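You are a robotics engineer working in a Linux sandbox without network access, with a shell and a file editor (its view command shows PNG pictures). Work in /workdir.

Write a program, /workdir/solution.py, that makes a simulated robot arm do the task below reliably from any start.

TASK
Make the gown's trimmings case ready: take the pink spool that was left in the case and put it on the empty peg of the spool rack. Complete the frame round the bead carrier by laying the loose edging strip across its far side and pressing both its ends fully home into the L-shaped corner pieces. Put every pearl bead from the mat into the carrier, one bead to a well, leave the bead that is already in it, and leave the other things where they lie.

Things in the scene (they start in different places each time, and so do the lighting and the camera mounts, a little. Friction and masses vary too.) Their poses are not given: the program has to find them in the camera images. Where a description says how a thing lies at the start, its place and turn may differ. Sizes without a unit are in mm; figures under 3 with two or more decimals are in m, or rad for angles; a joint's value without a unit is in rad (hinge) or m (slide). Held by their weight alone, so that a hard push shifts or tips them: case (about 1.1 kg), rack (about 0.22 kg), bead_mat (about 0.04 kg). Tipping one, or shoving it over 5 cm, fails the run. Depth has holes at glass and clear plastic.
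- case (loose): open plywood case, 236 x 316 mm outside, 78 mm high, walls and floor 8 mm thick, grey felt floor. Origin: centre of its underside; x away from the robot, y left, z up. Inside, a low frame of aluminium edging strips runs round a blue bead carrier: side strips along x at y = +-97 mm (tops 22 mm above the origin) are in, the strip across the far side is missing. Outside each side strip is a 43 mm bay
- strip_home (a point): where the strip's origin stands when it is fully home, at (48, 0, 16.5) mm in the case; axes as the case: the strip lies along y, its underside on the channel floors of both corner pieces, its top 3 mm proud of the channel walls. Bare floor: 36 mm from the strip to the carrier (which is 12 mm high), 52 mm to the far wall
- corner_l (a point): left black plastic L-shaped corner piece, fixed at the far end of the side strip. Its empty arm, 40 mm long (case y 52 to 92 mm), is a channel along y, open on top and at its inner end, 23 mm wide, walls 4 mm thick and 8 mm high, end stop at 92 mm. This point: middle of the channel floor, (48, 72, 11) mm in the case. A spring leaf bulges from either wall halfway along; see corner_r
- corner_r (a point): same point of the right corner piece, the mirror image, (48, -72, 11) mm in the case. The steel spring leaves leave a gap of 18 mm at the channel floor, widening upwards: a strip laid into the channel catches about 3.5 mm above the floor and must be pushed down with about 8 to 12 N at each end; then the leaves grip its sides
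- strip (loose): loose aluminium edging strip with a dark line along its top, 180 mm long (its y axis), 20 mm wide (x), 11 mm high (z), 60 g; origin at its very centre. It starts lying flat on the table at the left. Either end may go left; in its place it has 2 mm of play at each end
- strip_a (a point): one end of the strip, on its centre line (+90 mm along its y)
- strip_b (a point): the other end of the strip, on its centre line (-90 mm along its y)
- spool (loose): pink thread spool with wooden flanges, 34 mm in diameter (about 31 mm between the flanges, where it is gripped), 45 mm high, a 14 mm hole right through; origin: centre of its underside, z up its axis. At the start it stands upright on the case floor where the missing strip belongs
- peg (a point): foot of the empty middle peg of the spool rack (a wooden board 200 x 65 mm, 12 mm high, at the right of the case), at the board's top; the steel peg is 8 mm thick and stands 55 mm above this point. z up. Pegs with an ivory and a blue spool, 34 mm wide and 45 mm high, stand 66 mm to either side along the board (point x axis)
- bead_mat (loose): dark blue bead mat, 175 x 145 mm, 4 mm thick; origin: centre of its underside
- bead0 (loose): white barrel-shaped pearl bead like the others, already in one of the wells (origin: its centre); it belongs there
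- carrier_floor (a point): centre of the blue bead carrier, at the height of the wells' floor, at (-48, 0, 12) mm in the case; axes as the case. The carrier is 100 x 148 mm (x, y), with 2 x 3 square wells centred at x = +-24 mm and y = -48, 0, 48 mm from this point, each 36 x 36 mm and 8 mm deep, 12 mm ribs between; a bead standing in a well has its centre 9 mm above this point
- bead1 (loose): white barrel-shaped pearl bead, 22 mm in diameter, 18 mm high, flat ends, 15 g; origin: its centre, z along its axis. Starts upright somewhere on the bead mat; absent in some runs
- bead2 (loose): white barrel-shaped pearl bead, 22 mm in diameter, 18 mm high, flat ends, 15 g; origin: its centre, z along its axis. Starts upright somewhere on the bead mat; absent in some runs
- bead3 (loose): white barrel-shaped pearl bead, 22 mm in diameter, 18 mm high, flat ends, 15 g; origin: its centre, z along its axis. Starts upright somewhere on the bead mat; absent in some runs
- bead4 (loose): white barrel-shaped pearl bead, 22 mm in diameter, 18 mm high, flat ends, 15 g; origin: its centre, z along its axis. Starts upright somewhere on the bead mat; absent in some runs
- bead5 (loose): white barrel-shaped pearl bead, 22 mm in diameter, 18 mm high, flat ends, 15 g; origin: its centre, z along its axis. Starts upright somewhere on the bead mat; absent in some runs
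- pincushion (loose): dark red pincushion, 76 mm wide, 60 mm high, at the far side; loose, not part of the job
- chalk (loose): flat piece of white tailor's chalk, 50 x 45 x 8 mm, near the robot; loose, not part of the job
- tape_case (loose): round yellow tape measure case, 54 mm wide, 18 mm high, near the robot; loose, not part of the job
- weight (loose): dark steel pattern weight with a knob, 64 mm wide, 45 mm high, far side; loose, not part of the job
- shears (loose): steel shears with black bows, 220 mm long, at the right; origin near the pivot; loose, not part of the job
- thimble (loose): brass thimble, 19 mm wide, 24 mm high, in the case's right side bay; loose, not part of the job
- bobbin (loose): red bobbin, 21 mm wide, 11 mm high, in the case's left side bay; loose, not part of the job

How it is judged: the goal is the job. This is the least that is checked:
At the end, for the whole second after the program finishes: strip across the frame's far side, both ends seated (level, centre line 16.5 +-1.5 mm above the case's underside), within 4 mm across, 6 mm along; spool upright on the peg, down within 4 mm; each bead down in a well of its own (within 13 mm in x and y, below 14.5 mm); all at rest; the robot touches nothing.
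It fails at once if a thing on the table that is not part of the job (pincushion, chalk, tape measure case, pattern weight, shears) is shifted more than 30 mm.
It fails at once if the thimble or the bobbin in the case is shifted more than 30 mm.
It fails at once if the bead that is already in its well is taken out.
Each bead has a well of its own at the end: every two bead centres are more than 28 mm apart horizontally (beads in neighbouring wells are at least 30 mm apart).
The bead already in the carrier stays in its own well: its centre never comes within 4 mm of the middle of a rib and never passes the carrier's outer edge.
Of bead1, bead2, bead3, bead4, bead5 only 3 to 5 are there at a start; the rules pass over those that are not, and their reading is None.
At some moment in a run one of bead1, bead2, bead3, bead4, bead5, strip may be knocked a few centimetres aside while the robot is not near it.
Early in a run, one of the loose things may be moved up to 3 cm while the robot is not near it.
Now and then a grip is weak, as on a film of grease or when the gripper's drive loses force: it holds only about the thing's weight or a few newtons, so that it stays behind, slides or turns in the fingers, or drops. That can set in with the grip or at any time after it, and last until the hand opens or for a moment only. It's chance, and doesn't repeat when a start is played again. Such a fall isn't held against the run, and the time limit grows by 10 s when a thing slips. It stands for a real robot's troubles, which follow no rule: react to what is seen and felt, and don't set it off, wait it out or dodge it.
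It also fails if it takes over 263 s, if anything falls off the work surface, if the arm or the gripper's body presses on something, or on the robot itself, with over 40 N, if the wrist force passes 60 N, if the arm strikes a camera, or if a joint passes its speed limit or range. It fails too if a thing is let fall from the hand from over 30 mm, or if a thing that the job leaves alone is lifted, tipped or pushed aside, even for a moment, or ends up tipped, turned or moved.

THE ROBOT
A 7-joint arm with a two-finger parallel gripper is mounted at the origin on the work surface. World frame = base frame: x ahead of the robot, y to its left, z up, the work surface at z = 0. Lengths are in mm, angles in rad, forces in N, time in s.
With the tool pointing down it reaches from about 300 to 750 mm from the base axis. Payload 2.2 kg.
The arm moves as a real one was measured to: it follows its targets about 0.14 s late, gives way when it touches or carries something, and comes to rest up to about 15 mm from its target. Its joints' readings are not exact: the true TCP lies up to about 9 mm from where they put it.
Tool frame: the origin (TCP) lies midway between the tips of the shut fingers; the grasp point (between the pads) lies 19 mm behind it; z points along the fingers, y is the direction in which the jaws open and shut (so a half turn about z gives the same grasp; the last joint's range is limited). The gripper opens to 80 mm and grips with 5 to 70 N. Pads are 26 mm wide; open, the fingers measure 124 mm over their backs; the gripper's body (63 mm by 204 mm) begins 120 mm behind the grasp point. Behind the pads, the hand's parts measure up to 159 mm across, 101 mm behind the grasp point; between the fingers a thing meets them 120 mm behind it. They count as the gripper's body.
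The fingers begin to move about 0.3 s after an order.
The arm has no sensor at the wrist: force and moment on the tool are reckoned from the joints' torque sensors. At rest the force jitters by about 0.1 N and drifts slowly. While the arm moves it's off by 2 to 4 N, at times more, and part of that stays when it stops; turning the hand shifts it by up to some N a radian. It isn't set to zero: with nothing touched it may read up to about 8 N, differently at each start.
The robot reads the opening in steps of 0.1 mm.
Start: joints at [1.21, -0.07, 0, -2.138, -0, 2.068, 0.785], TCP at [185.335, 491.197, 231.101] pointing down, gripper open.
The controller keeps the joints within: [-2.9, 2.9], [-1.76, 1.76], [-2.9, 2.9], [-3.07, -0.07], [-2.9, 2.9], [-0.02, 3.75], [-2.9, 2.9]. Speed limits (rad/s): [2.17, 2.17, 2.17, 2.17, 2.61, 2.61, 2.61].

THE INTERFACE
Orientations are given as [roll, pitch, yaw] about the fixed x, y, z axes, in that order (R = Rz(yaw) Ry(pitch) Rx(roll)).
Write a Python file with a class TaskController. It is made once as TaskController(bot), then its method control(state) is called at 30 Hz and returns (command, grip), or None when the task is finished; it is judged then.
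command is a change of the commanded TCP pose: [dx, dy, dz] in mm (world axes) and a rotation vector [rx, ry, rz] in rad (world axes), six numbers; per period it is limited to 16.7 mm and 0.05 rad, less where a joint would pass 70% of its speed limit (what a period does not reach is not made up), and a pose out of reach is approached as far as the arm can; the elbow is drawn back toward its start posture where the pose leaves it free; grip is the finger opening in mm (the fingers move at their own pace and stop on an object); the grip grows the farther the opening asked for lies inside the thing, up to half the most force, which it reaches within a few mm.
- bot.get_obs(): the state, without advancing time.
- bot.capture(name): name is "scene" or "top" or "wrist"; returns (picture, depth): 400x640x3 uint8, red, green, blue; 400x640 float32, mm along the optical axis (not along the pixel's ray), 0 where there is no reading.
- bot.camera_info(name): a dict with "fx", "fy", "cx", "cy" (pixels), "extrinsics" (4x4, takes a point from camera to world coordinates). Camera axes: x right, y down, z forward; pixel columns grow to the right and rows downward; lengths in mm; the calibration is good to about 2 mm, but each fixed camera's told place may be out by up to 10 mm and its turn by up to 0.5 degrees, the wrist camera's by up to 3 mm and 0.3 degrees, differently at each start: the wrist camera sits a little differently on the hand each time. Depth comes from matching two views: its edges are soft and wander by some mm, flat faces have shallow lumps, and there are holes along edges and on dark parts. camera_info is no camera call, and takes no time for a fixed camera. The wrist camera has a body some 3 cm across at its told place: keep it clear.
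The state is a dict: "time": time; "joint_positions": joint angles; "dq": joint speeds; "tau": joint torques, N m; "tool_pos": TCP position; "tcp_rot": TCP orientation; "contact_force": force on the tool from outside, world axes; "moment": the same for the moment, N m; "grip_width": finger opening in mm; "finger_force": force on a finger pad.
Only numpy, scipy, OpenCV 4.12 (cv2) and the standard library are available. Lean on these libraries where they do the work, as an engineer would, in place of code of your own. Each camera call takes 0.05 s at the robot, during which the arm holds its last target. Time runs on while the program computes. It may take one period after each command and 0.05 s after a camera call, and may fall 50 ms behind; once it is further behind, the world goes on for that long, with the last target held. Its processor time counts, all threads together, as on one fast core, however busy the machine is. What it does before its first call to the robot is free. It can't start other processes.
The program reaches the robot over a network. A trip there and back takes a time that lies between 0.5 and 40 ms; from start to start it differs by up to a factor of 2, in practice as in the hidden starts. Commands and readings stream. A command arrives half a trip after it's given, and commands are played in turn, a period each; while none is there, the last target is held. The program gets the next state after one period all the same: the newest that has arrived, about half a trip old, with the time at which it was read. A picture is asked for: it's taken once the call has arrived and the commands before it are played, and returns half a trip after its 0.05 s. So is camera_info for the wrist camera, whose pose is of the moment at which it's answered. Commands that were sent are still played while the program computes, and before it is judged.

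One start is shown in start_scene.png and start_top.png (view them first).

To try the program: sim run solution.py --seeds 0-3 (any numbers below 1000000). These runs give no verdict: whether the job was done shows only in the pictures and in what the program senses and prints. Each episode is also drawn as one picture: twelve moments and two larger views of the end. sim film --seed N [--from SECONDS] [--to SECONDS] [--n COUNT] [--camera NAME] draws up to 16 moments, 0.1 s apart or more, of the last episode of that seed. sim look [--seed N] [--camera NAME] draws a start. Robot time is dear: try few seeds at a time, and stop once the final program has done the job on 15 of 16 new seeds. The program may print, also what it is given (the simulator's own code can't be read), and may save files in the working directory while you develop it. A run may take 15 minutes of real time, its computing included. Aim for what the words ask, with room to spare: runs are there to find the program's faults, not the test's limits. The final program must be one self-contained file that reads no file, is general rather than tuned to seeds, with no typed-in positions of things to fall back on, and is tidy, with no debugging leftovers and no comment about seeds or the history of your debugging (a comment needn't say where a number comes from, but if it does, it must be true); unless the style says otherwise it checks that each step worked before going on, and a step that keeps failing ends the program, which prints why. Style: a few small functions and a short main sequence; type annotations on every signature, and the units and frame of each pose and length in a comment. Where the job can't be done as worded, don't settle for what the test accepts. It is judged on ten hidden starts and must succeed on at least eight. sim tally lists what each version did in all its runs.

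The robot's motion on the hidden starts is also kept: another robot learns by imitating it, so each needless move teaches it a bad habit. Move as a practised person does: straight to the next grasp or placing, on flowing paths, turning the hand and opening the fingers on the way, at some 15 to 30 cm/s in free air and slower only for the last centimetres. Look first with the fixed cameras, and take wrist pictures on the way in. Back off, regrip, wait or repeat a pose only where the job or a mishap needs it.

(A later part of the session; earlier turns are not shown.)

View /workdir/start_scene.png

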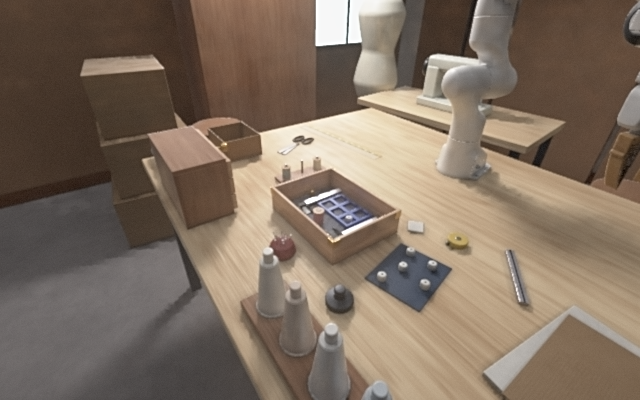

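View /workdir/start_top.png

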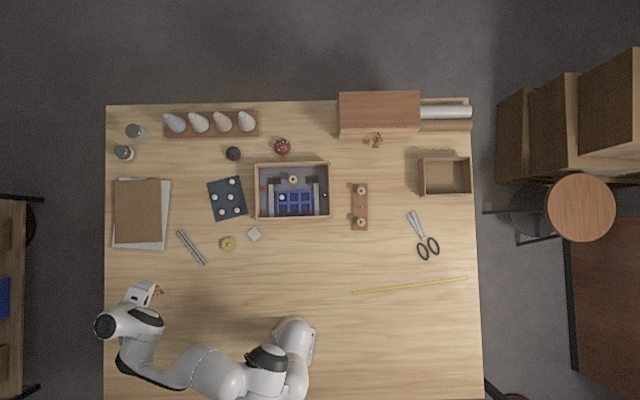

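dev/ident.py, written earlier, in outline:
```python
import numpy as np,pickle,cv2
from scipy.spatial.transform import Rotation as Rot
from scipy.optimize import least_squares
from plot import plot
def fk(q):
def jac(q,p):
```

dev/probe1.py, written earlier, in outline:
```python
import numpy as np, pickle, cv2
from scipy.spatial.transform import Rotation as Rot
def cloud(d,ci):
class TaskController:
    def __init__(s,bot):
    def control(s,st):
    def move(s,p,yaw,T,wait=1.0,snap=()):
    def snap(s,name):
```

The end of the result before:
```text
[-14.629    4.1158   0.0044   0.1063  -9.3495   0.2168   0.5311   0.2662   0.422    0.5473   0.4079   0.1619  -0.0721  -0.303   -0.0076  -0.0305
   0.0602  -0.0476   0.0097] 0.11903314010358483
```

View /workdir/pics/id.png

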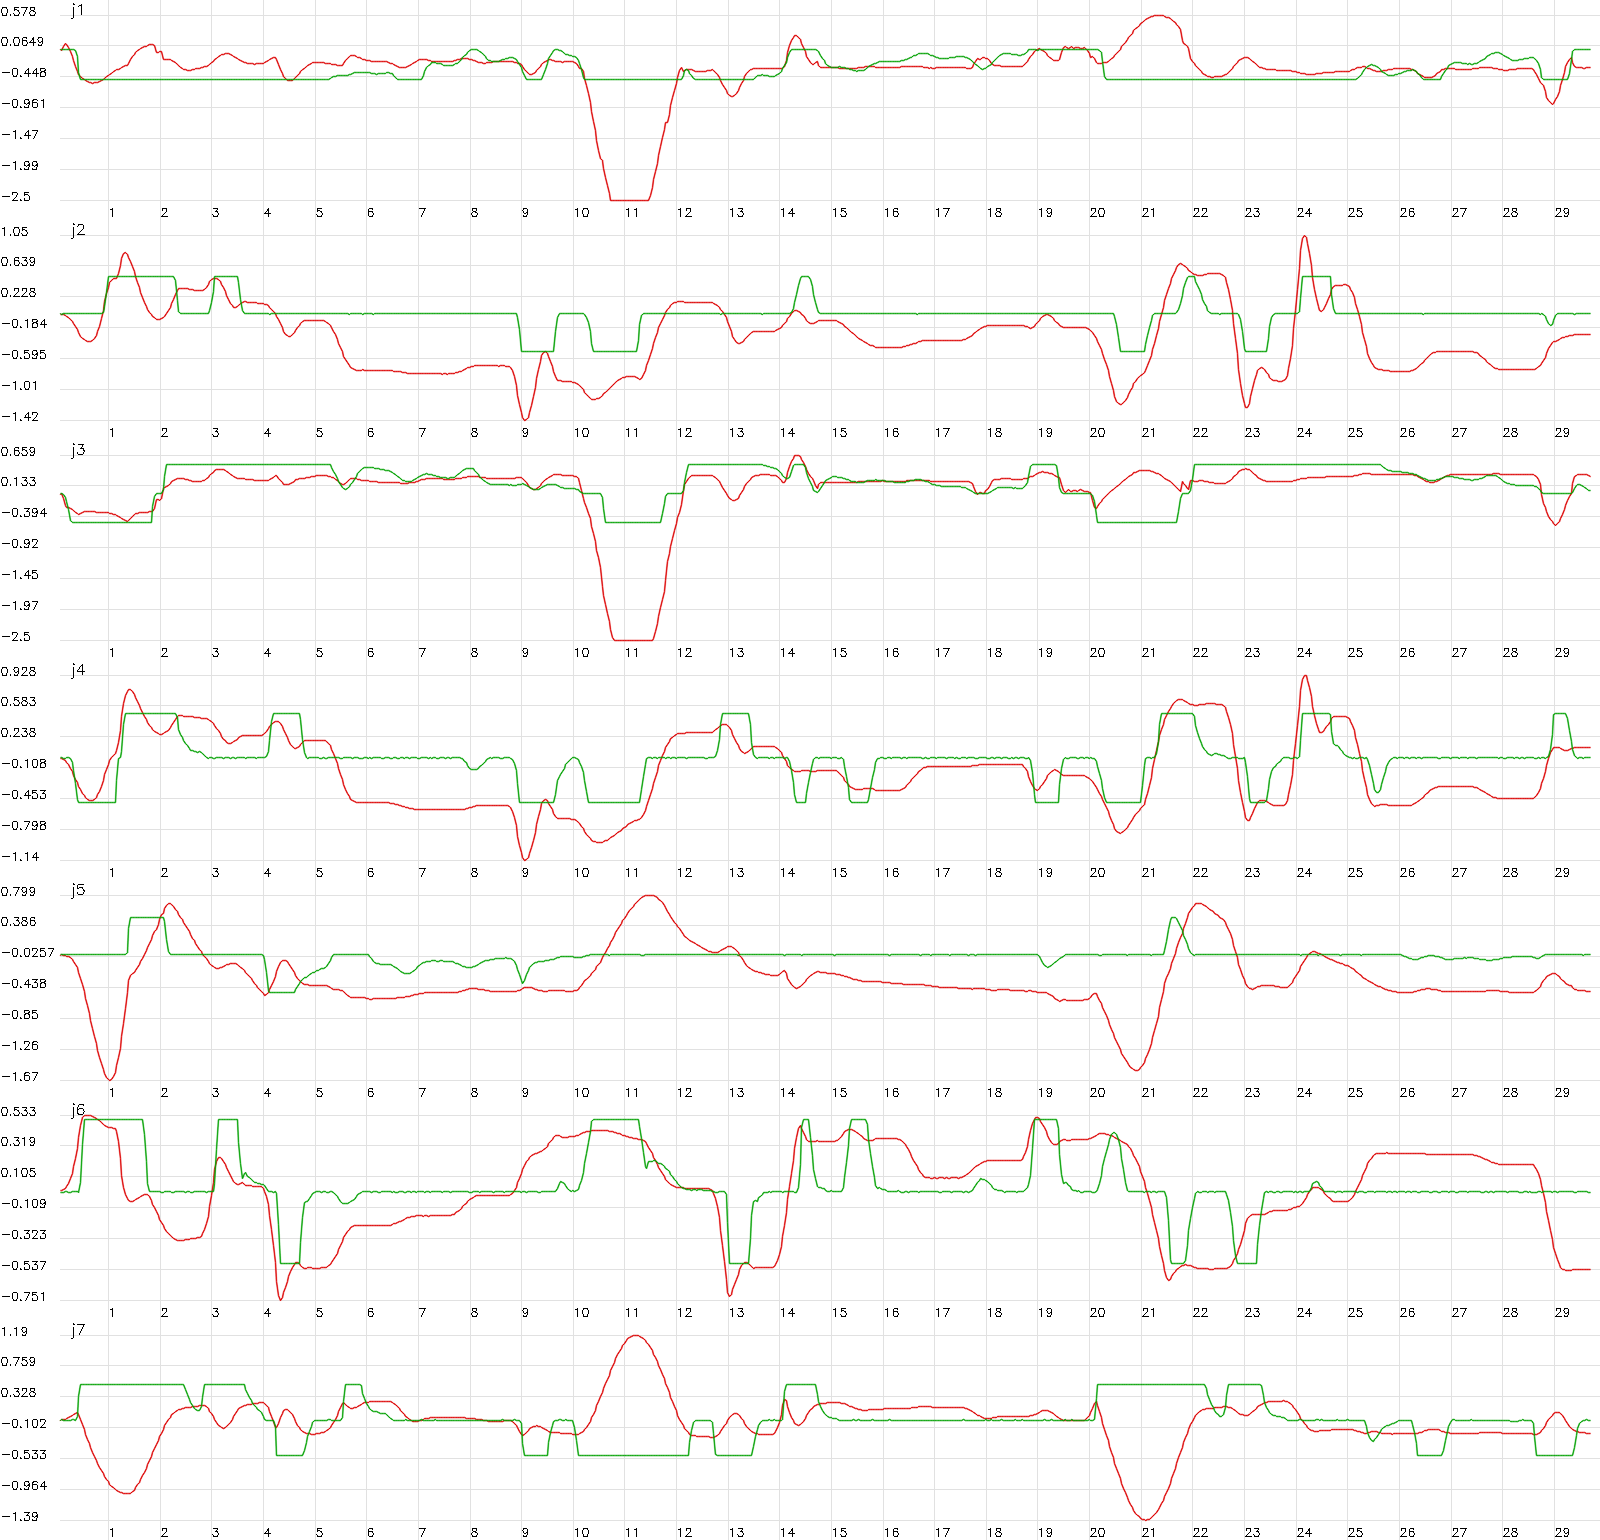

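```bash
cd /workdir; cat > dev/ident3.py <<'E'
from ident import *
S=np.array([1e-3]*3+[1]*3)
t,q,qc=pickle.load(open('data/qc.pkl','rb'))
def JJ(L):
    out=[]
    for a in q:
        T=fk(a)[0];out.append(jac(a,T[:3,3]+L*T[:3,2])*S[:,None])
    return np.array(out)
J0,J1=JJ(0),JJ(1000)
dq=np.gradient(q,axis=0)*30;ddq=np.gradient(dq,axis=0)*30
Kq=np.array([40,30,50,25,35,25,10.]);Kd=np.array([4,6,5,5,3,2,1.])
N=np.array([np.linalg.svd(j)[2][-1] for j in J0]);N/=N[:,2:3]
def tau(x):
    kx,kr=x[:2];J=J0+(J1-J0)*x[19]
    E0=np.array([np.interp(t-x[20],t,qc[:,j]) for j in range(7)]).T-q;E0-=N*E0[:,2:3]
    e=E0+N*(x[2]*np.tanh(dq[:,2:3]/.002)+x[3]*dq[:,2:3])
    F=np.einsum('nij,nj->ni',J,e)*[kx,kx,kx,kr,kr,kr]-np.einsum('nij,nj->ni',J,dq)*[x[4],x[4],x[4],2,2,2]-np.einsum('nij,nj->ni',J,ddq)*np.r_[[x[21]]*3,0,0,0]
    return np.einsum('nij,ni->nj',J,F)+Kq*e-Kd*dq
m=(abs(dq)>.004)&(abs(dq).max(1)<.25)[:,None];m[:3]=False
def res(x):return np.r_[((tau(x)-x[12:19])/x[5:12]-np.sign(dq))[m],x[12]*20,x[14]*20]
r=least_squares(res,np.r_[400,15,.005,.1,37,[.5]*7,[0]*7,.107,.04,5],loss='soft_l1',f_scale=.1,x_scale='jac');print(r.x,res(r.x).std())
T=tau(r.x)
cv2.imwrite('pics/id.png',np.vstack([plot(t[2:],[np.clip(T[2:,j],-2.5,2.5),np.clip(dq[2:,j]*20,-.5,.5)],title='j%d'%(j+1),H=170) for j in range(7)]))
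E
python3 dev/ident3.py
```

View /workdir/pics/id.png

```text
[365.3897  18.8752   0.0783   0.0443  26.1202   3.6105   1.5026   3.3932   0.9127   1.3464   0.3618   0.4591   0.0094  -1.2541  -0.0111   0.4878
  -0.2481   0.0573   0.1453   0.1171   0.06     4.0692] 0.17820753279424534
```

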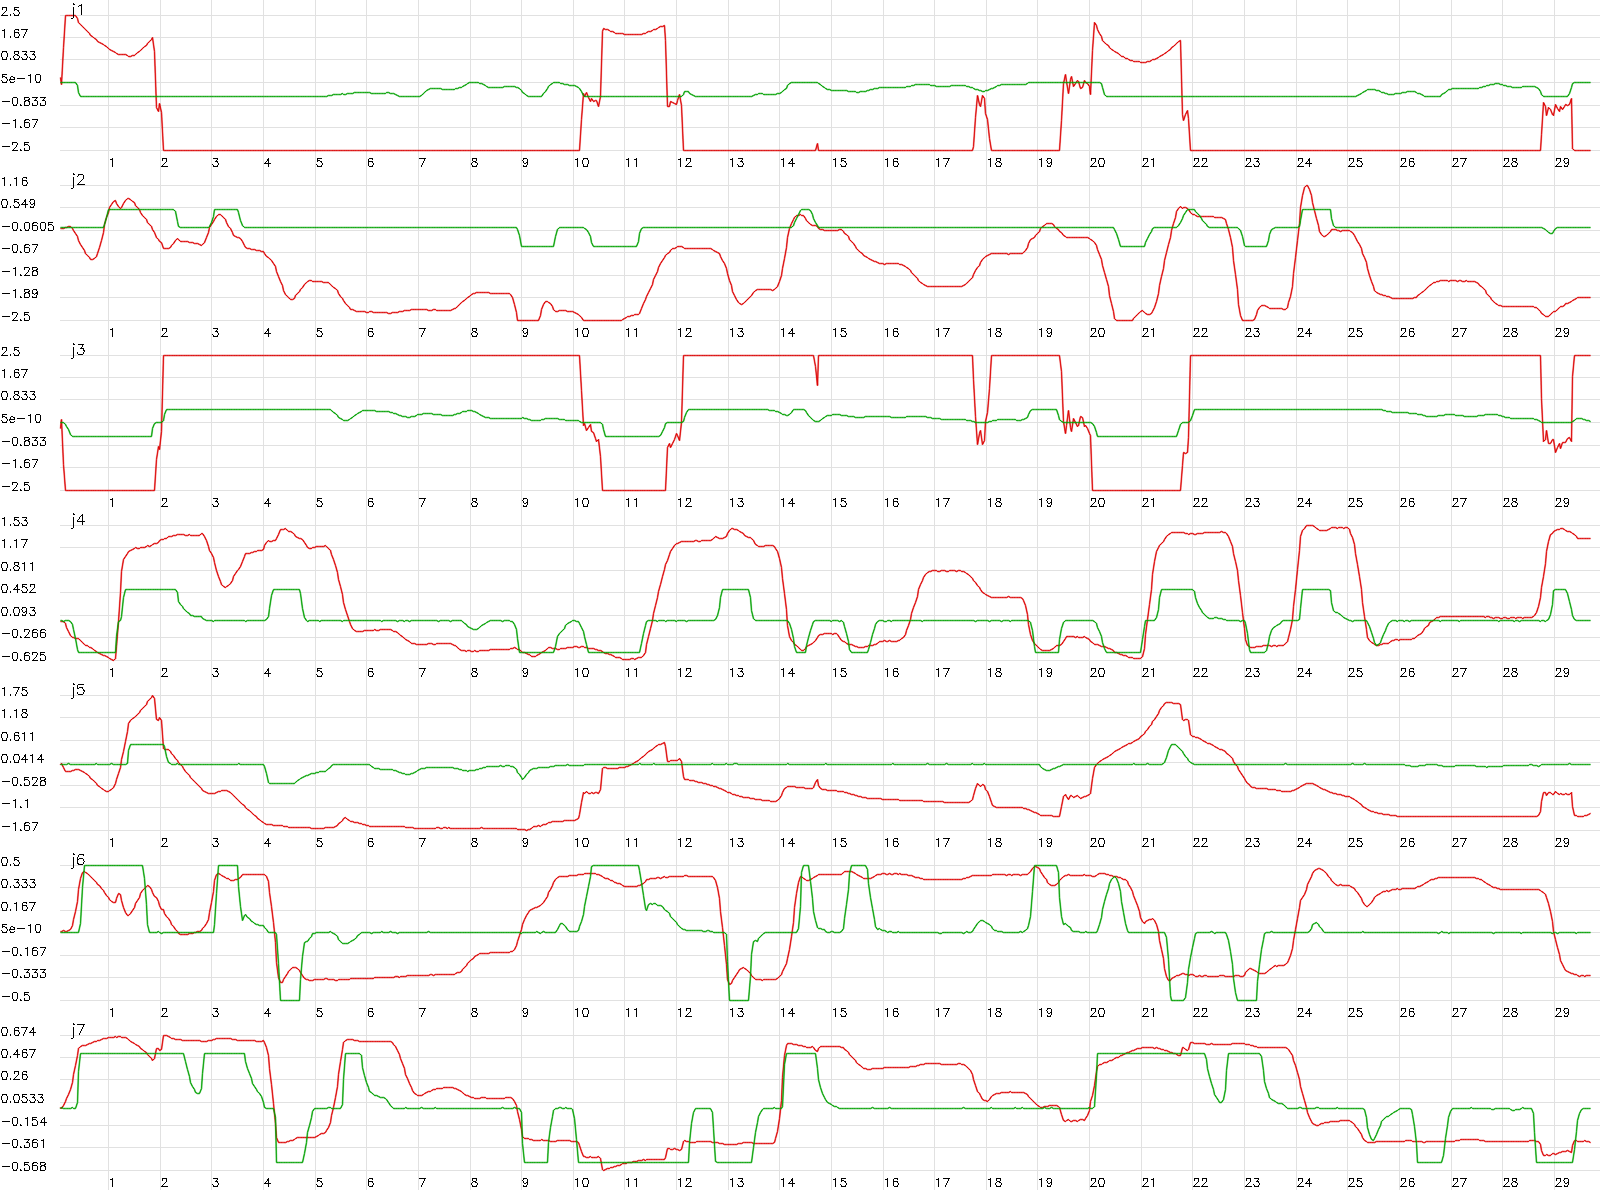

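```bash
cd /workdir; cat >> dev/ident3.py <<'E'
def full(y):return np.r_[400,15,.012,.1,y[0],y[1:15],.107,y[15],y[16]]
r=least_squares(lambda y:res(full(y)),np.r_[30,[.7]*7,[0]*7,.05,4],loss='soft_l1',f_scale=.1,x_scale='jac');print('fixed',r.x,res(full(r.x)).std())
for i in (85,120,160,200,400,690,760):
    n=N[i]/np.linalg.norm(N[i]);print(round(n@dq[i]/(n@(q[0]-q[i])),3),round(dq[i,2]/q[i,2],3),q[i,2])
E
python3 dev/ident3.py
cat > dev/v3.py <<'E'
import numpy as np, pickle, glob, cv2
from probe1 import cloud,Rot
np.set_printoptions(precision=2,suppress=True,linewidth=150)
ims=[]
for f in sorted(glob.glob('data/p1_*')):
    log,pics=pickle.load(open(f,'rb'))
    S=[l[0] for l in log]+[x for p in pics for x in p[5:]];S.sort(key=lambda s:s['time']);t=np.array([s['time'] for s in S]);Y=np.array([s['tool_pos'][1] for s in S])
    ref=None
    for name,im,d,ci,a,b,c in pics[5:11]+pics[3:5]:
        P=cloud(d,ci);m=((abs(P[...,2]-57)<4)&(d>0)).astype(np.uint8);m=cv2.morphologyEx(m,cv2.MORPH_CLOSE,np.ones((3,3)));m=cv2.morphologyEx(m,cv2.MORPH_OPEN,cv2.getStructuringElement(2,(21,21)))
        n,L,st,_=cv2.connectedComponentsWithStats(m)
        for k in range(1,n):
            Q=P[(L==k)&(d>0)]
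            if np.ptp(Q[:,:2],axis=0).max()<42:
                x=Q.mean(0);ref=x if ref is None else ref
                print(name,x,end=' ')
                if name=='mov':
                    w=abs(t-c['time'])<.4;tp=np.interp(-(c['tool_pos'][1]-(x[1]-ref[1])),-Y[w],t[w]);print('pic-a %.3f pic-b %.3f'%(tp-a['time'],tp-b['time']),end='')
                print()
    ims.append(np.hstack([pics[3][1],pics[4][1]]))
ims.append(cv2.resize(pics[7][1],None,fx=2,fy=2,interpolation=cv2.INTER_CUBIC))
cv2.imwrite('pics/a.png',np.vstack(ims)[...,::-1])
for f in sorted(glob.glob('data/start_*')):
    D=pickle.load(open(f,'rb'));im,d,ci=D['wrist'];st=D['st'];R=Rot.from_euler('xyz',st['tcp_rot']).as_matrix();E=ci['extrinsics']
    P=(cloud(d,ci)-st['tool_pos'])@R;o=(E[:3,3]-st['tool_pos'])@R
    Q=P[(d>0)&(abs(P[...,1])>44)&(P[...,2]<-112)];xf=np.median(Q[:,0])
    g=cv2.GaussianBlur(im[...,0].astype(np.float32),(0,0),3);out=[xf]
    for u0 in (135,512):
        w=g[355:395,u0-25:u0+25];v,u=np.unravel_index(w.argmin(),w.shape);r=R.T@E[:3,:3]@[(u+u0-25-ci['cx'])/ci['fx'],(v+355-ci['cy'])/ci['fy'],1]
        out+=list((o+r*(xf-o[0])/r[0])[1:])
    Q=P[(d>0)&(abs(P[...,1])>44)&(P[...,2]<-10)&(P[...,2]>-60)];out+=[np.percentile(Q[:,0],80)]
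    v,u=np.nonzero((d>0)&(d<250));r=R.T@E[:3,:3]@[0,(v.min()-ci['cy'])/ci['fy'],1];out+=[(o+r*(xf-o[0])/r[0])[2]]
    print(np.array(out))
E
python3 dev/v3.py
```

View /workdir/pics/a.png

```text
[365.3897  18.8752   0.0783   0.0443  26.1202   3.6105   1.5026   3.3932   0.9127   1.3464   0.3618   0.4591   0.0094  -1.2541  -0.0111   0.4878
  -0.2481   0.0573   0.1453   0.1171   0.06     4.0692] 0.17820753279424534
fixed [  29.3237    2.1023    1.6857    1.215     1.0042    0.8661 -155.4624 -187.046     0.9709   -1.3181   -1.1131    0.5153    0.1469  144.7173
  166.1591    0.0477    4.2823] 0.8315458810824388
-0.481 -0.342 -0.23541649362011996
-0.214 -0.335 -0.17006252243157982
-0.071 -0.243 -0.09186549689964661
-0.066 -0.178 -0.0703218800556801
-0.063 -0.323 -0.09535817974095151
-0.08 -0.259 -0.18663609680447935
-0.033 -0.393 -0.08899064173588997
case [534.72 -63.9   57.02] 
case2 [534.93 -63.44  56.84] 
case4 [ 550.48 -198.06   57.32] 
case4 [533.69 -62.7   56.8 ] 
case5 [ 536.84 -200.55   56.51] 
case5 [533.82 -62.71  56.83] 
case6 [531.48 -62.79  56.76] 
mov [533.31 -80.14  59.65] pic-a 0.028 pic-b -0.047
mov [533.18 -78.12  58.51] pic-a 0.022 pic-b -0.044
mov [ 501.62 -223.11   57.26] pic-a -0.300 pic-b -0.367
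case [ 531.22 -146.86   56.45] 
case [ 355.82 -392.01   58.96] 
case2 [ 531.32 -146.43   56.44] 
case4 [ 530.54 -145.72   56.44] 
case5 [ 530.75 -145.57   56.42] 
case5 [ 456.27 -290.38   56.74] 
case6 [ 529.52 -145.7    56.41] 
case6 [ 481.8  -295.08   57.  ] 
mov [ 528.14 -165.51   58.6 ] pic-a 0.064 pic-b -0.019
mov [ 529.23 -170.51   58.04] pic-a 0.037 pic-b -0.046
[  12.27  -46.3  -118.85   43.78 -118.91   11.8    -3.4 ]
[  13.7   -44.89 -115.62   46.27 -115.35   13.67    1.43]
[  14.95  -44.34 -116.38   46.76 -116.78   15.02   -0.51]
[  11.01  -44.61 -117.82   46.05 -118.19   10.67   -1.53]
[  11.66  -43.46 -119.42   47.06 -119.18   11.24   -3.39]
[  13.31  -44.46 -119.36   46.2  -119.42   12.91   -2.93]
```

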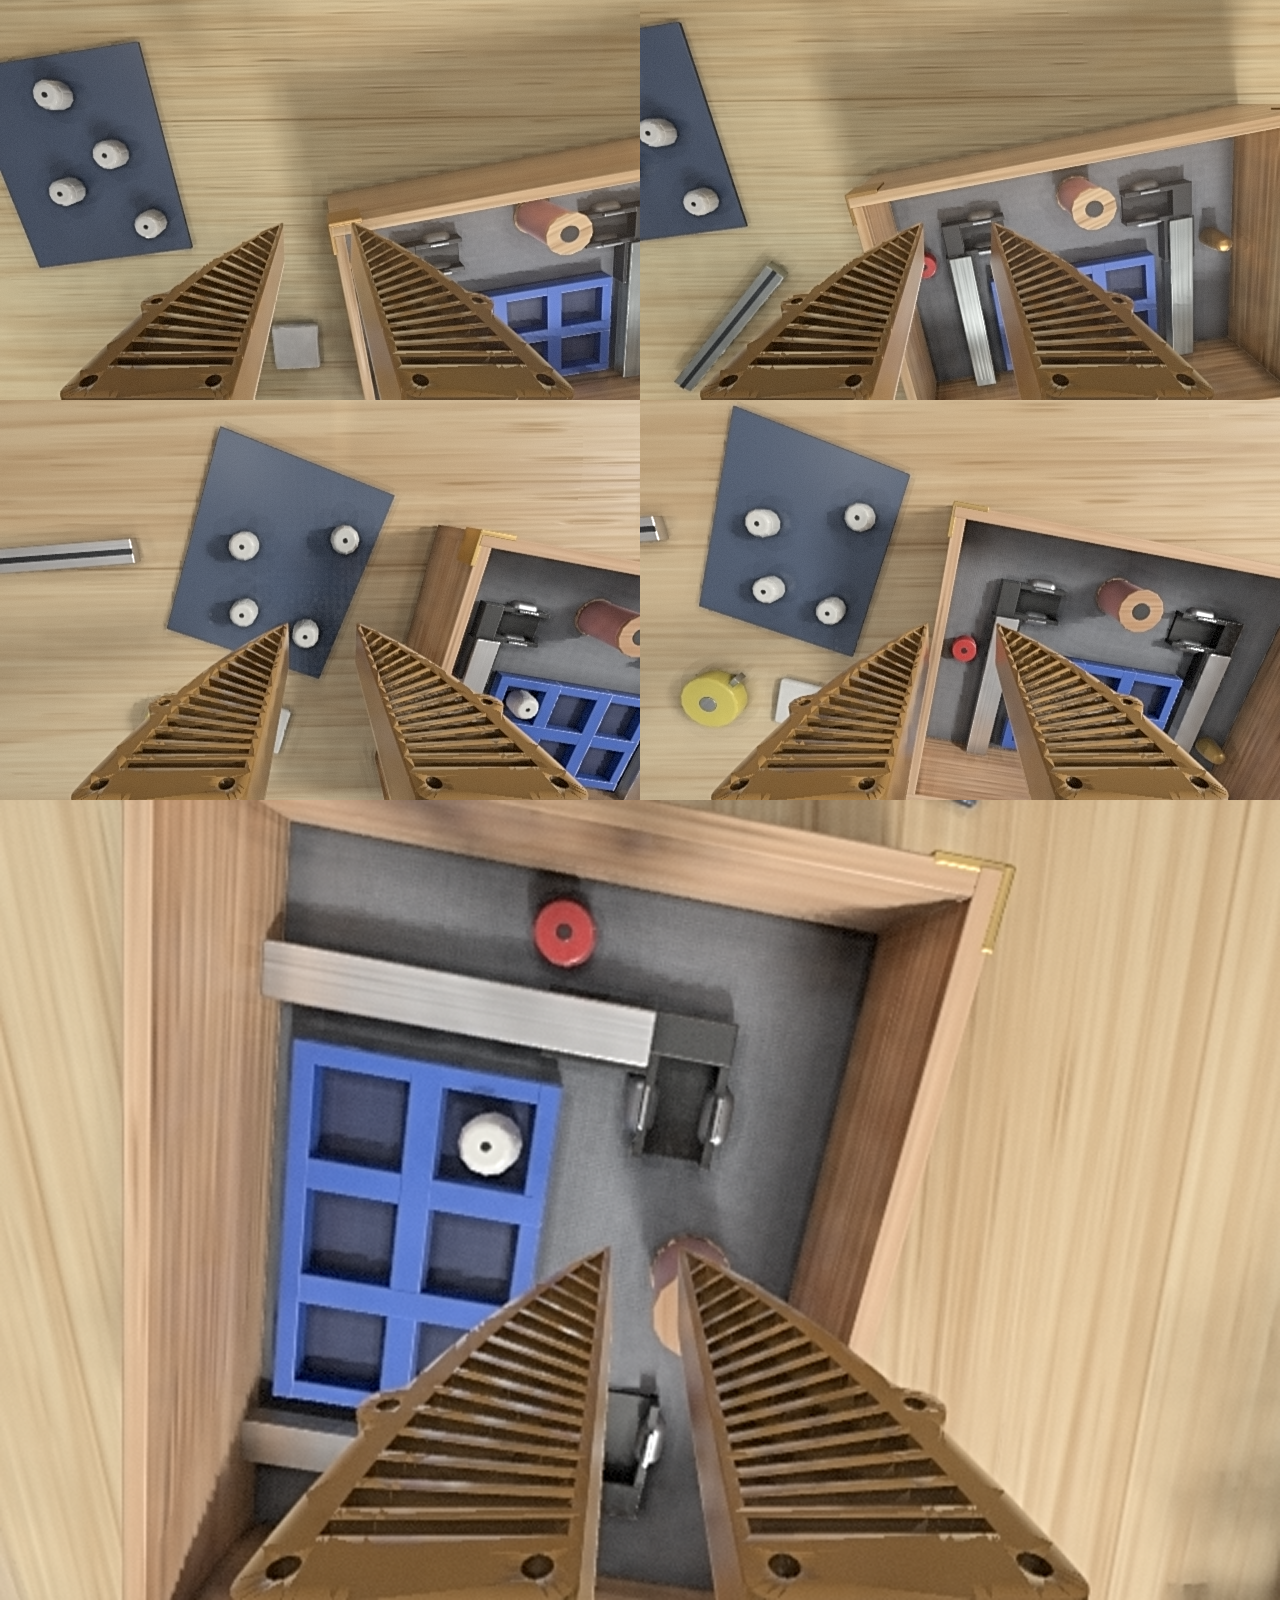

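```bash
cd /workdir; cat >> dev/ident3.py <<'E'
T=tau(full(np.r_[29,[1]*7,[0]*7,.05,4.2]))
for j in range(7):print(j+1,[(np.percentile(T[m[:,j]&(dq[:,j]*s>0),j],[20,50,80]) if (m[:,j]&(dq[:,j]*s>0)).any() else None) for s in(-1,1)])
E
python3 dev/ident3.py | tail -7
cat > dev/a_see.py <<'E'
"""Make the trimmings case ready: spool onto its peg, edging strip home, beads into wells.

Lengths are in mm, angles in rad, forces in N and times in s. A pose is a 4x4 matrix that
takes points from a thing's own frame to the world frame (the robot's base, table at z = 0),
unless its comment names another frame.
"""
from collections.abc import Callable, Generator, Iterator, Sequence
from dataclasses import dataclass
from typing import Any

import cv2
import numpy as np
from numpy.typing import ArrayLike
from scipy.ndimage import map_coordinates
from scipy.optimize import least_squares
from scipy.spatial.transform import Rotation

cv2.setNumThreads(1)

Array = np.ndarray
Shape = Callable[[Array], Array]  # points (N x 3, own frame) -> signed distances to the surface
Steps = Generator[None, None, Any]  # an action; it yields once per control period

# Sizes of the things, in mm, each in the thing's own frame.
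CASE_HALF = (118.0, 158.0)
CASE_HEIGHT = 78.0
STRIP_HOME = (48.0, 0.0, 16.5)  # the strip's centre, in the case
WELLS = np.array([(x, y, 21.0) for x in (-72, -24) for y in (-48, 0, 48)])  # bead centres, in the case
PEG_FOOT = (0.0, 0.0, 12.0)  # in the rack, whose origin is the centre of its underside
PEG_LENGTH = 55.0
SPOOL_HALF = 22.5  # half its height; here the spool's origin is its very centre


class Mishap(Exception):
    """A step did not work; the message says why."""


# ---------------------------------------------------------------- geometry

def pose_at(position: ArrayLike, yaw: float = 0.0, pitch: float = 0.0, roll: float = 0.0) -> Array:
    pose = np.eye(4)
    pose[:3, :3] = Rotation.from_euler("xyz", [roll, pitch, yaw]).as_matrix()
    pose[:3, 3] = position
    return pose


def to_world(pose: Array, points: ArrayLike) -> Array:
    return np.asarray(points) @ pose[:3, :3].T + pose[:3, 3]


def to_local(pose: Array, points: ArrayLike) -> Array:
    return (np.asarray(points) - pose[:3, 3]) @ pose[:3, :3]


def yaw_of(pose: Array) -> float:
    """Turn about the vertical, read from the pose's y axis."""
    return float(np.arctan2(-pose[0, 1], pose[1, 1]))


def nudged(pose: Array, change: Array) -> Array:
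    """The pose shifted (mm) and turned about its origin (rotation vector), in world axes."""
    result = pose.copy()
    result[:3, 3] += change[:3]
    result[:3, :3] = cv2.Rodrigues(change[3:])[0] @ pose[:3, :3]
    return result


def difference(goal: Array, pose: Array) -> Array:
    """The change that nudges the pose onto the goal."""
    turn = Rotation.from_matrix(goal[:3, :3] @ pose[:3, :3].T).as_rotvec()
    return np.r_[goal[:3, 3] - pose[:3, 3], turn]


def solid(*beyond: Array) -> Array:
    """Signed distance to a box or cylinder, from the distances beyond each pair of faces."""
    stack = np.array(beyond)
    return np.sqrt((np.maximum(stack, 0) ** 2).sum(0)) + np.minimum(stack.max(0), 0)


def case_shape(points: Array) -> Array:
    x, y, z = points[:, 0], abs(points[:, 1]), points[:, 2]
    walls = solid(abs(np.maximum(abs(x) - CASE_HALF[0], y - CASE_HALF[1]) + 4) - 4, z - CASE_HEIGHT)
    floor = solid(abs(x) - CASE_HALF[0], y - CASE_HALF[1], z - 8)
    wells = solid(abs(abs(x + 48) - 24) - 18, np.minimum(y, abs(y - 48)) - 18, 12 - z)
    carrier = np.maximum(solid(abs(x + 48) - 50, y - 74, z - 20), -wells)
    sides = solid(abs(x + 21) - 85, abs(y - 99) - 10, z - 22)
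    channels = solid(abs(abs(x - 48) - 13.5) - 2, abs(y - 72) - 20, z - 19)
    return np.min([walls, floor, carrier, sides, channels], axis=0)


def rack_shape(points: Array) -> Array:
    x, y, z = abs(points[:, 0]), points[:, 1], points[:, 2]
    board = solid(x - 100, abs(y) - 32.5, z - 12)
    spools = solid(np.hypot(x - 66, y) - 16.5, z - 57)
    pegs = solid(np.hypot(np.minimum(x, abs(x - 66)), y) - 4, z - 12 - PEG_LENGTH)
    return np.min([board, spools, pegs], axis=0)


def strip_shape(points: Array) -> Array:
    return solid(*(abs(points) - (10, 90, 5.5)).T)


def spool_shape(points: Array) -> Array:
    return solid(np.hypot(points[:, 0], points[:, 1]) - 16.3, abs(points[:, 2]) - SPOOL_HALF)


# ---------------------------------------------------------------- pictures

@dataclass
class View:
    """One picture, with every second pixel as a point in the world frame."""
    picture: Array
    depth: Array
    lens: Array  # 3x3 camera matrix, pixels
    camera: Array  # pose of the camera
    points: Array  # N x 3, only those that stand clear of the table
    colours: Array  # N x 3, red, green, blue


def lens_of(info: dict[str, Any]) -> Array:
    return np.array([[info["fx"], 0, info["cx"]], [0, info["fy"], info["cy"]], [0, 0, 1]])


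def unproject(depth: Array, lens: Array, camera: Array, stride: int) -> Array:
    """Grid of points in the frame that the camera's pose is given in; NaN without a reading."""
    v, u = np.ogrid[:depth.shape[0]:stride, :depth.shape[1]:stride]
    z = depth[::stride, ::stride]
    z = np.where(z > 0, z, np.nan)
    return to_world(camera, np.dstack([(u - lens[0, 2]) / lens[0, 0] * z, (v - lens[1, 2]) / lens[1, 1] * z, z]))


def make_view(picture: Array, depth: Array, lens: Array, camera: Array) -> View:
    points = unproject(depth, lens, camera, 2)
    keep = (points[..., 2] > 6) & (points[..., 2] < 200)
    return View(picture, depth, lens, camera, points[keep], picture[::2, ::2][keep].astype(float))


def levelling(picture: Array, depth: Array, lens: Array, camera: Array, pivot: Array) -> Array | None:
    """The nudge about a world point that puts the table at z = 0; None if too little of it shows."""
    grid, colours = unproject(depth, lens, camera, 8), picture[::8, ::8]
    bare = (abs(grid[..., 2]) < 30) & (colours[..., 0] > 1.2 * colours[..., 2])
    for step in np.gradient(grid, axis=(0, 1)):
        bare &= abs(step[..., 2]) < 0.25 * np.linalg.norm(step, axis=2)
    if bare.sum() < 300:
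        return None
    terms, z = np.c_[grid[bare][:, :2] - pivot[:2], np.ones(bare.sum())], grid[bare][:, 2]
    plane = least_squares(lambda p: terms @ p - z, [0, 0, np.median(z)], lambda p: terms.copy(),
                          loss="cauchy", x_scale=[0.01, 0.01, 1], max_nfev=15).x
    return np.array([0, 0, -plane[2], -plane[1], plane[0], 0])


def fixed_view(bot: Any, name: str) -> View:
    """A picture from a fixed camera, levelled about the point at which it aims."""
    picture, depth = bot.capture(name)
    info = bot.camera_info(name)
    depth, lens, camera = cv2.medianBlur(depth, 3), lens_of(info), np.array(info["extrinsics"])
    aim = pose_at(camera[:3, 3] - camera[:3, 2] * camera[2, 3] / camera[2, 2])
    level = levelling(picture, depth, lens, camera, aim[:3, 3])
    if level is not None:
        camera = nudged(aim, level) @ np.linalg.inv(aim) @ camera
    return make_view(picture, depth, lens, camera)


def calibrated_mount(picture: Array, depth: Array, lens: Array, mount: Array, opening: float) -> Array:
    """Shift the wrist camera's pose (tool frame) so that the fingers are seen where they are."""
    face, bolt_y, bolt_z = 12.9, opening / 2 + 5, -117.5  # tool frame: a bolt hole in each finger's near face
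    points = unproject(depth, lens, mount, 2)
    seen_face = np.median(points[(abs(points[..., 1]) > bolt_y) & (points[..., 2] < bolt_z + 5), 0])
    shade = cv2.GaussianBlur(picture[..., 0].astype(np.float32), (0, 0), 3)
    rays = unproject(np.ones_like(depth), lens, mount, 1) - mount[:3, 3]
    on_face = mount[:3, 3] + rays * (seen_face - mount[0, 3]) / np.minimum(rays[..., :1], -1e-3)
    errors = []
    for bolt in ((face, -bolt_y, bolt_z), (face, bolt_y, bolt_z)):
        near = (abs(on_face[..., 1] - bolt[1]) < 4) & (abs(on_face[..., 2] - bolt[2]) < 4)
        errors.append(on_face[near][shade[near].argmin()] - bolt)
    return pose_at(-np.mean(errors, axis=0)) @ mount


def without_fingers(depth: Array, lens: Array, mount: Array, opening: float) -> Array:
    """The wrist camera's depth with the two finger wedges blanked."""
    wedge = np.array([(x, opening / 2 + y, z) for x in (-15, 15)  # tool frame
                      for y, z in ((-1.5, 3), (5, 3), (43, -85), (43, -135), (-1.5, -135))])
    depth = cv2.medianBlur(depth, 3)
    for side in (-1, 1):
        pixels = to_local(mount, wedge * (1, side, 1)) @ lens.T
        cv2.fillConvexPoly(depth, cv2.convexHull((pixels[:, :2] / pixels[:, 2:]).astype(np.int32)), 0)
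    return depth


# ---------------------------------------------------------------- finding things

def fit_shape(points: Array, shape: Shape, pose: Array, slack: float, upright: bool = True) -> Array:
    """Move a shape, whose pose may be out by the slack (mm), onto the points around it."""
    freedoms = np.diag([1, 1, 1, 0.02, 0.02, 0.02])[[0, 1, 5] if upright else slice(None)]
    for reach in [r for r in (50, 25, 10) if r <= slack] + [4]:
        points = points[shape(to_local(pose, points)) < 2 * reach + 10]
        near = points[abs(shape(to_local(pose, points))) < reach]
        if len(near) < 12:
            raise Mishap(f"the {shape.__name__.removesuffix('_shape')} is not where it was expected")
        near = near[::len(near) // (1500 if reach == 4 else 500) + 1]
        change = least_squares(lambda p: np.r_[shape(to_local(nudged(pose, p @ freedoms), near)), 0.05 * p],
                               np.zeros(len(freedoms)), loss="cauchy", f_scale=reach / 4,
                               x_scale=reach, ftol=1e-3, max_nfev=12).x
        pose = nudged(pose, change @ freedoms)
    return pose


def best_matches(wanted: Array, others: Array, stencil: Callable[[Array, Array], Array],
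                 yaws: Sequence[float], cell: float, least: float) -> list[Array]:
    """Poses on the table, best first, at which a stencil matches points seen from above.

    The stencil maps x, y (mm, own frame) to +1 where wanted points should lie and to -1 where
    no other points should. The score is the share filled of the one less that of the other.
    """
    if len(wanted) < 3:
        return []
    corner = wanted[:, :2].min(0) - 40
    bins = [np.arange(low, high + 40, cell) for low, high in zip(corner, wanted[:, :2].max(0))]
    filled, cluttered = (
        cv2.morphologyEx((np.histogram2d(p[:, 0], p[:, 1], bins)[0] > 0).astype(np.float32),
                         cv2.MORPH_CLOSE, np.ones((3, 3))) for p in (wanted, others))
    x, y = np.mgrid[-50:51, -50:51] * cell
    radius = int(np.hypot(x, y)[stencil(x, y) != 0].max() / cell)
    x, y = np.mgrid[-radius:radius + 1, -radius:radius + 1] * cell
    scores = []
    for yaw in yaws:
        signs = stencil(x * np.cos(yaw) + y * np.sin(yaw), y * np.cos(yaw) - x * np.sin(yaw))
        inside, outside = (cv2.filter2D(image, -1, mask / mask.sum(), borderType=cv2.BORDER_CONSTANT)
                           for image, mask in ((filled, signs > 0), (cluttered, signs < 0)))
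        scores.append(inside - outside)
    score, turn, poses = np.max(scores, axis=0), np.argmax(scores, axis=0), []
    while score.max() > least and len(poses) < 8:
        i, j = np.unravel_index(score.argmax(), score.shape)
        poses.append(pose_at([*(corner + cell * np.array([i + 0.5, j + 0.5])), 0], yaws[turn[i, j]]))
        cv2.circle(score, (int(j), int(i)), round(16 / cell), 0, -1)
    return poses
E
cat > dev/t1.py <<'E'
from a_see import *
import pickle,glob,time
np.set_printoptions(precision=2,suppress=True,linewidth=150)
def H(s):return pose_at(s['tool_pos'],*s['tcp_rot'][::-1])
out=[]
for f,g in zip(sorted(glob.glob('data/p1_*')),(pose_at([465,-45,0],.2),pose_at([470,-135,0],-.2))):
    log,pics=pickle.load(open(f,'rb'));n,im,d,ci,a,b,c=pics[0];K=lens_of(ci)
    m0=np.linalg.inv(H(c))@ci['extrinsics'];t=time.time();M=calibrated_mount(im,d,K,m0,c['grip_width']);print(M[:3,3]-m0[:3,3],time.time()-t)
    row=[]
    for n,im,d,ci,a,b,c in pics[5:11]:
        t=time.time();d=without_fingers(d,K,M,c['grip_width']);l=levelling(im,d,K,H(c)@M,c['tool_pos']);L=L if l is None else l
        v=make_view(im,d,K,nudged(H(c),L)@M);t1=time.time()
        P=fit_shape(v.points[::5],case_shape,g,50);print(n,l is None,L[2:5]*[1,1e3,1e3],P[:3,3],round(yaw_of(P)*1e3,1),t1-t,time.time()-t1)
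        if n in('case3','case4'):
            x,y=np.mgrid[90:-110:-.25,130:-130:-.25];Q=to_local(v.camera,to_world(P,np.dstack([x,y,x*0+20])))@K.T;uv=(Q[...,:2]/Q[...,2:]).astype(np.float32)
            o=cv2.remap(im,uv,None,cv2.INTER_CUBIC)[...,::-1].copy()
            for X in (-98,-90,-54,-42,-6,2,32.5,36.5,59.5,63.5):o[int((90-X)*4),::4]=(0,255,0)
            for Y in (18,30,52,66,74,87,92,107):
                for s in(-1,1):o[::4,int((130-s*Y)*4)]=(0,255,0)
            row.append(o)
            Q=to_local(P,v.points)
            print([np.median(Q[(abs(Q[:,0]-x)<r)&(abs(Q[:,1]-y)<r),2]).round(1) for x,y,r in((20,20,8),(-40,97,5),(48,99,4),(48,70,5),(-48,48,3),(-24,0,8),(61.5,72,3))])
    out.append(np.hstack(row))
cv2.imwrite('pics/a.png',np.vstack(out))
E
OMP_NUM_THREADS=1 python3 dev/t1.py
```

View /workdir/pics/a.png

```text
1 [array([-1.3357, -1.1235, -0.8481]), None]
2 [array([-3.2315, -2.6368, -2.2262]), array([-0.1548,  0.3326,  0.553 ])]
3 [array([-1.7356, -1.4574, -1.0176]), array([-0.0561,  0.0568,  0.2344])]
4 [array([-0.5586, -0.4692, -0.4094]), array([1.4469, 1.4981, 1.5765])]
5 [array([-0.7298, -0.7143, -0.6979]), array([0.974 , 0.9961, 1.0217])]
6 [array([-0.3048, -0.2778, -0.2592]), array([0.3509, 0.3725, 0.3993])]
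7 [array([-0.3655, -0.3431, -0.3279]), array([0.3923, 0.407 , 0.4271])]
[0.6  1.3  1.26] 0.04208803176879883
case False [-2.81  5.22  5.49] [465.21 -63.69   0.  ] 174.0 0.016344308853149414 0.026355266571044922
case2 False [-2.57  4.6   5.82] [465.48 -63.45   0.  ] 175.6 0.007973194122314453 0.027778148651123047
case3 False [-2.67  7.67  6.57] [465.5  -64.76   0.  ] 179.2 0.007693767547607422 0.028914451599121094
[np.float64(8.4), np.float64(21.9), np.float64(19.1), np.float64(11.1), np.float64(20.0), np.float64(11.8), np.float64(18.9)]
case4 True [-2.67  7.67  6.57] [473.09 -61.67   0.  ] 179.1 0.0039904117584228516 0.024619579315185547
[np.float64(7.9), np.float64(21.6), np.float64(18.6), np.float64(11.9), np.float64(19.6), np.float64(11.3), np.float64(9.3)]
case5 True [-2.67  7.67  6.57] [473.28 -61.72   0.  ] 178.9 0.004914999008178711 0.027239561080932617
case6 True [-2.67  7.67  6.57] [465.26 -63.09   0.  ] 179.6 0.003545999526977539 0.021317481994628906
[ 1.2  -1.68  1.85] 0.019927263259887695
case False [-1.46  3.2   4.78] [ 465.59 -137.97    0.  ] -195.9 0.004826784133911133 0.0171966552734375
case2 False [-1.37  2.71  5.15] [ 465.85 -137.84    0.  ] -194.7 0.00435328483581543 0.016326427459716797
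case3 False [-1.39  8.52  2.58] [ 465.52 -138.64    0.  ] -194.5 0.004501819610595703 0.01879286766052246
[np.float64(8.6), np.float64(22.0), np.float64(19.0), np.float64(11.1), np.float64(20.0), np.float64(11.9), np.float64(18.8)]
case4 True [-1.39  8.52  2.58] [ 465.92 -137.24    0.  ] -193.1 0.0036880970001220703 0.019953250885009766
[np.float64(8.2), np.float64(22.4), np.float64(19.2), np.float64(11.2), np.float64(19.9), np.float64(11.5), np.float64(19.3)]
case5 True [-1.39  8.52  2.58] [ 465.97 -137.16    0.  ] -192.9 0.00380706787109375 0.022731781005859375
case6 True [-1.39  8.52  2.58] [ 465.8  -137.14    0.  ] -192.8 0.0033926963806152344 0.02544999122619629
```

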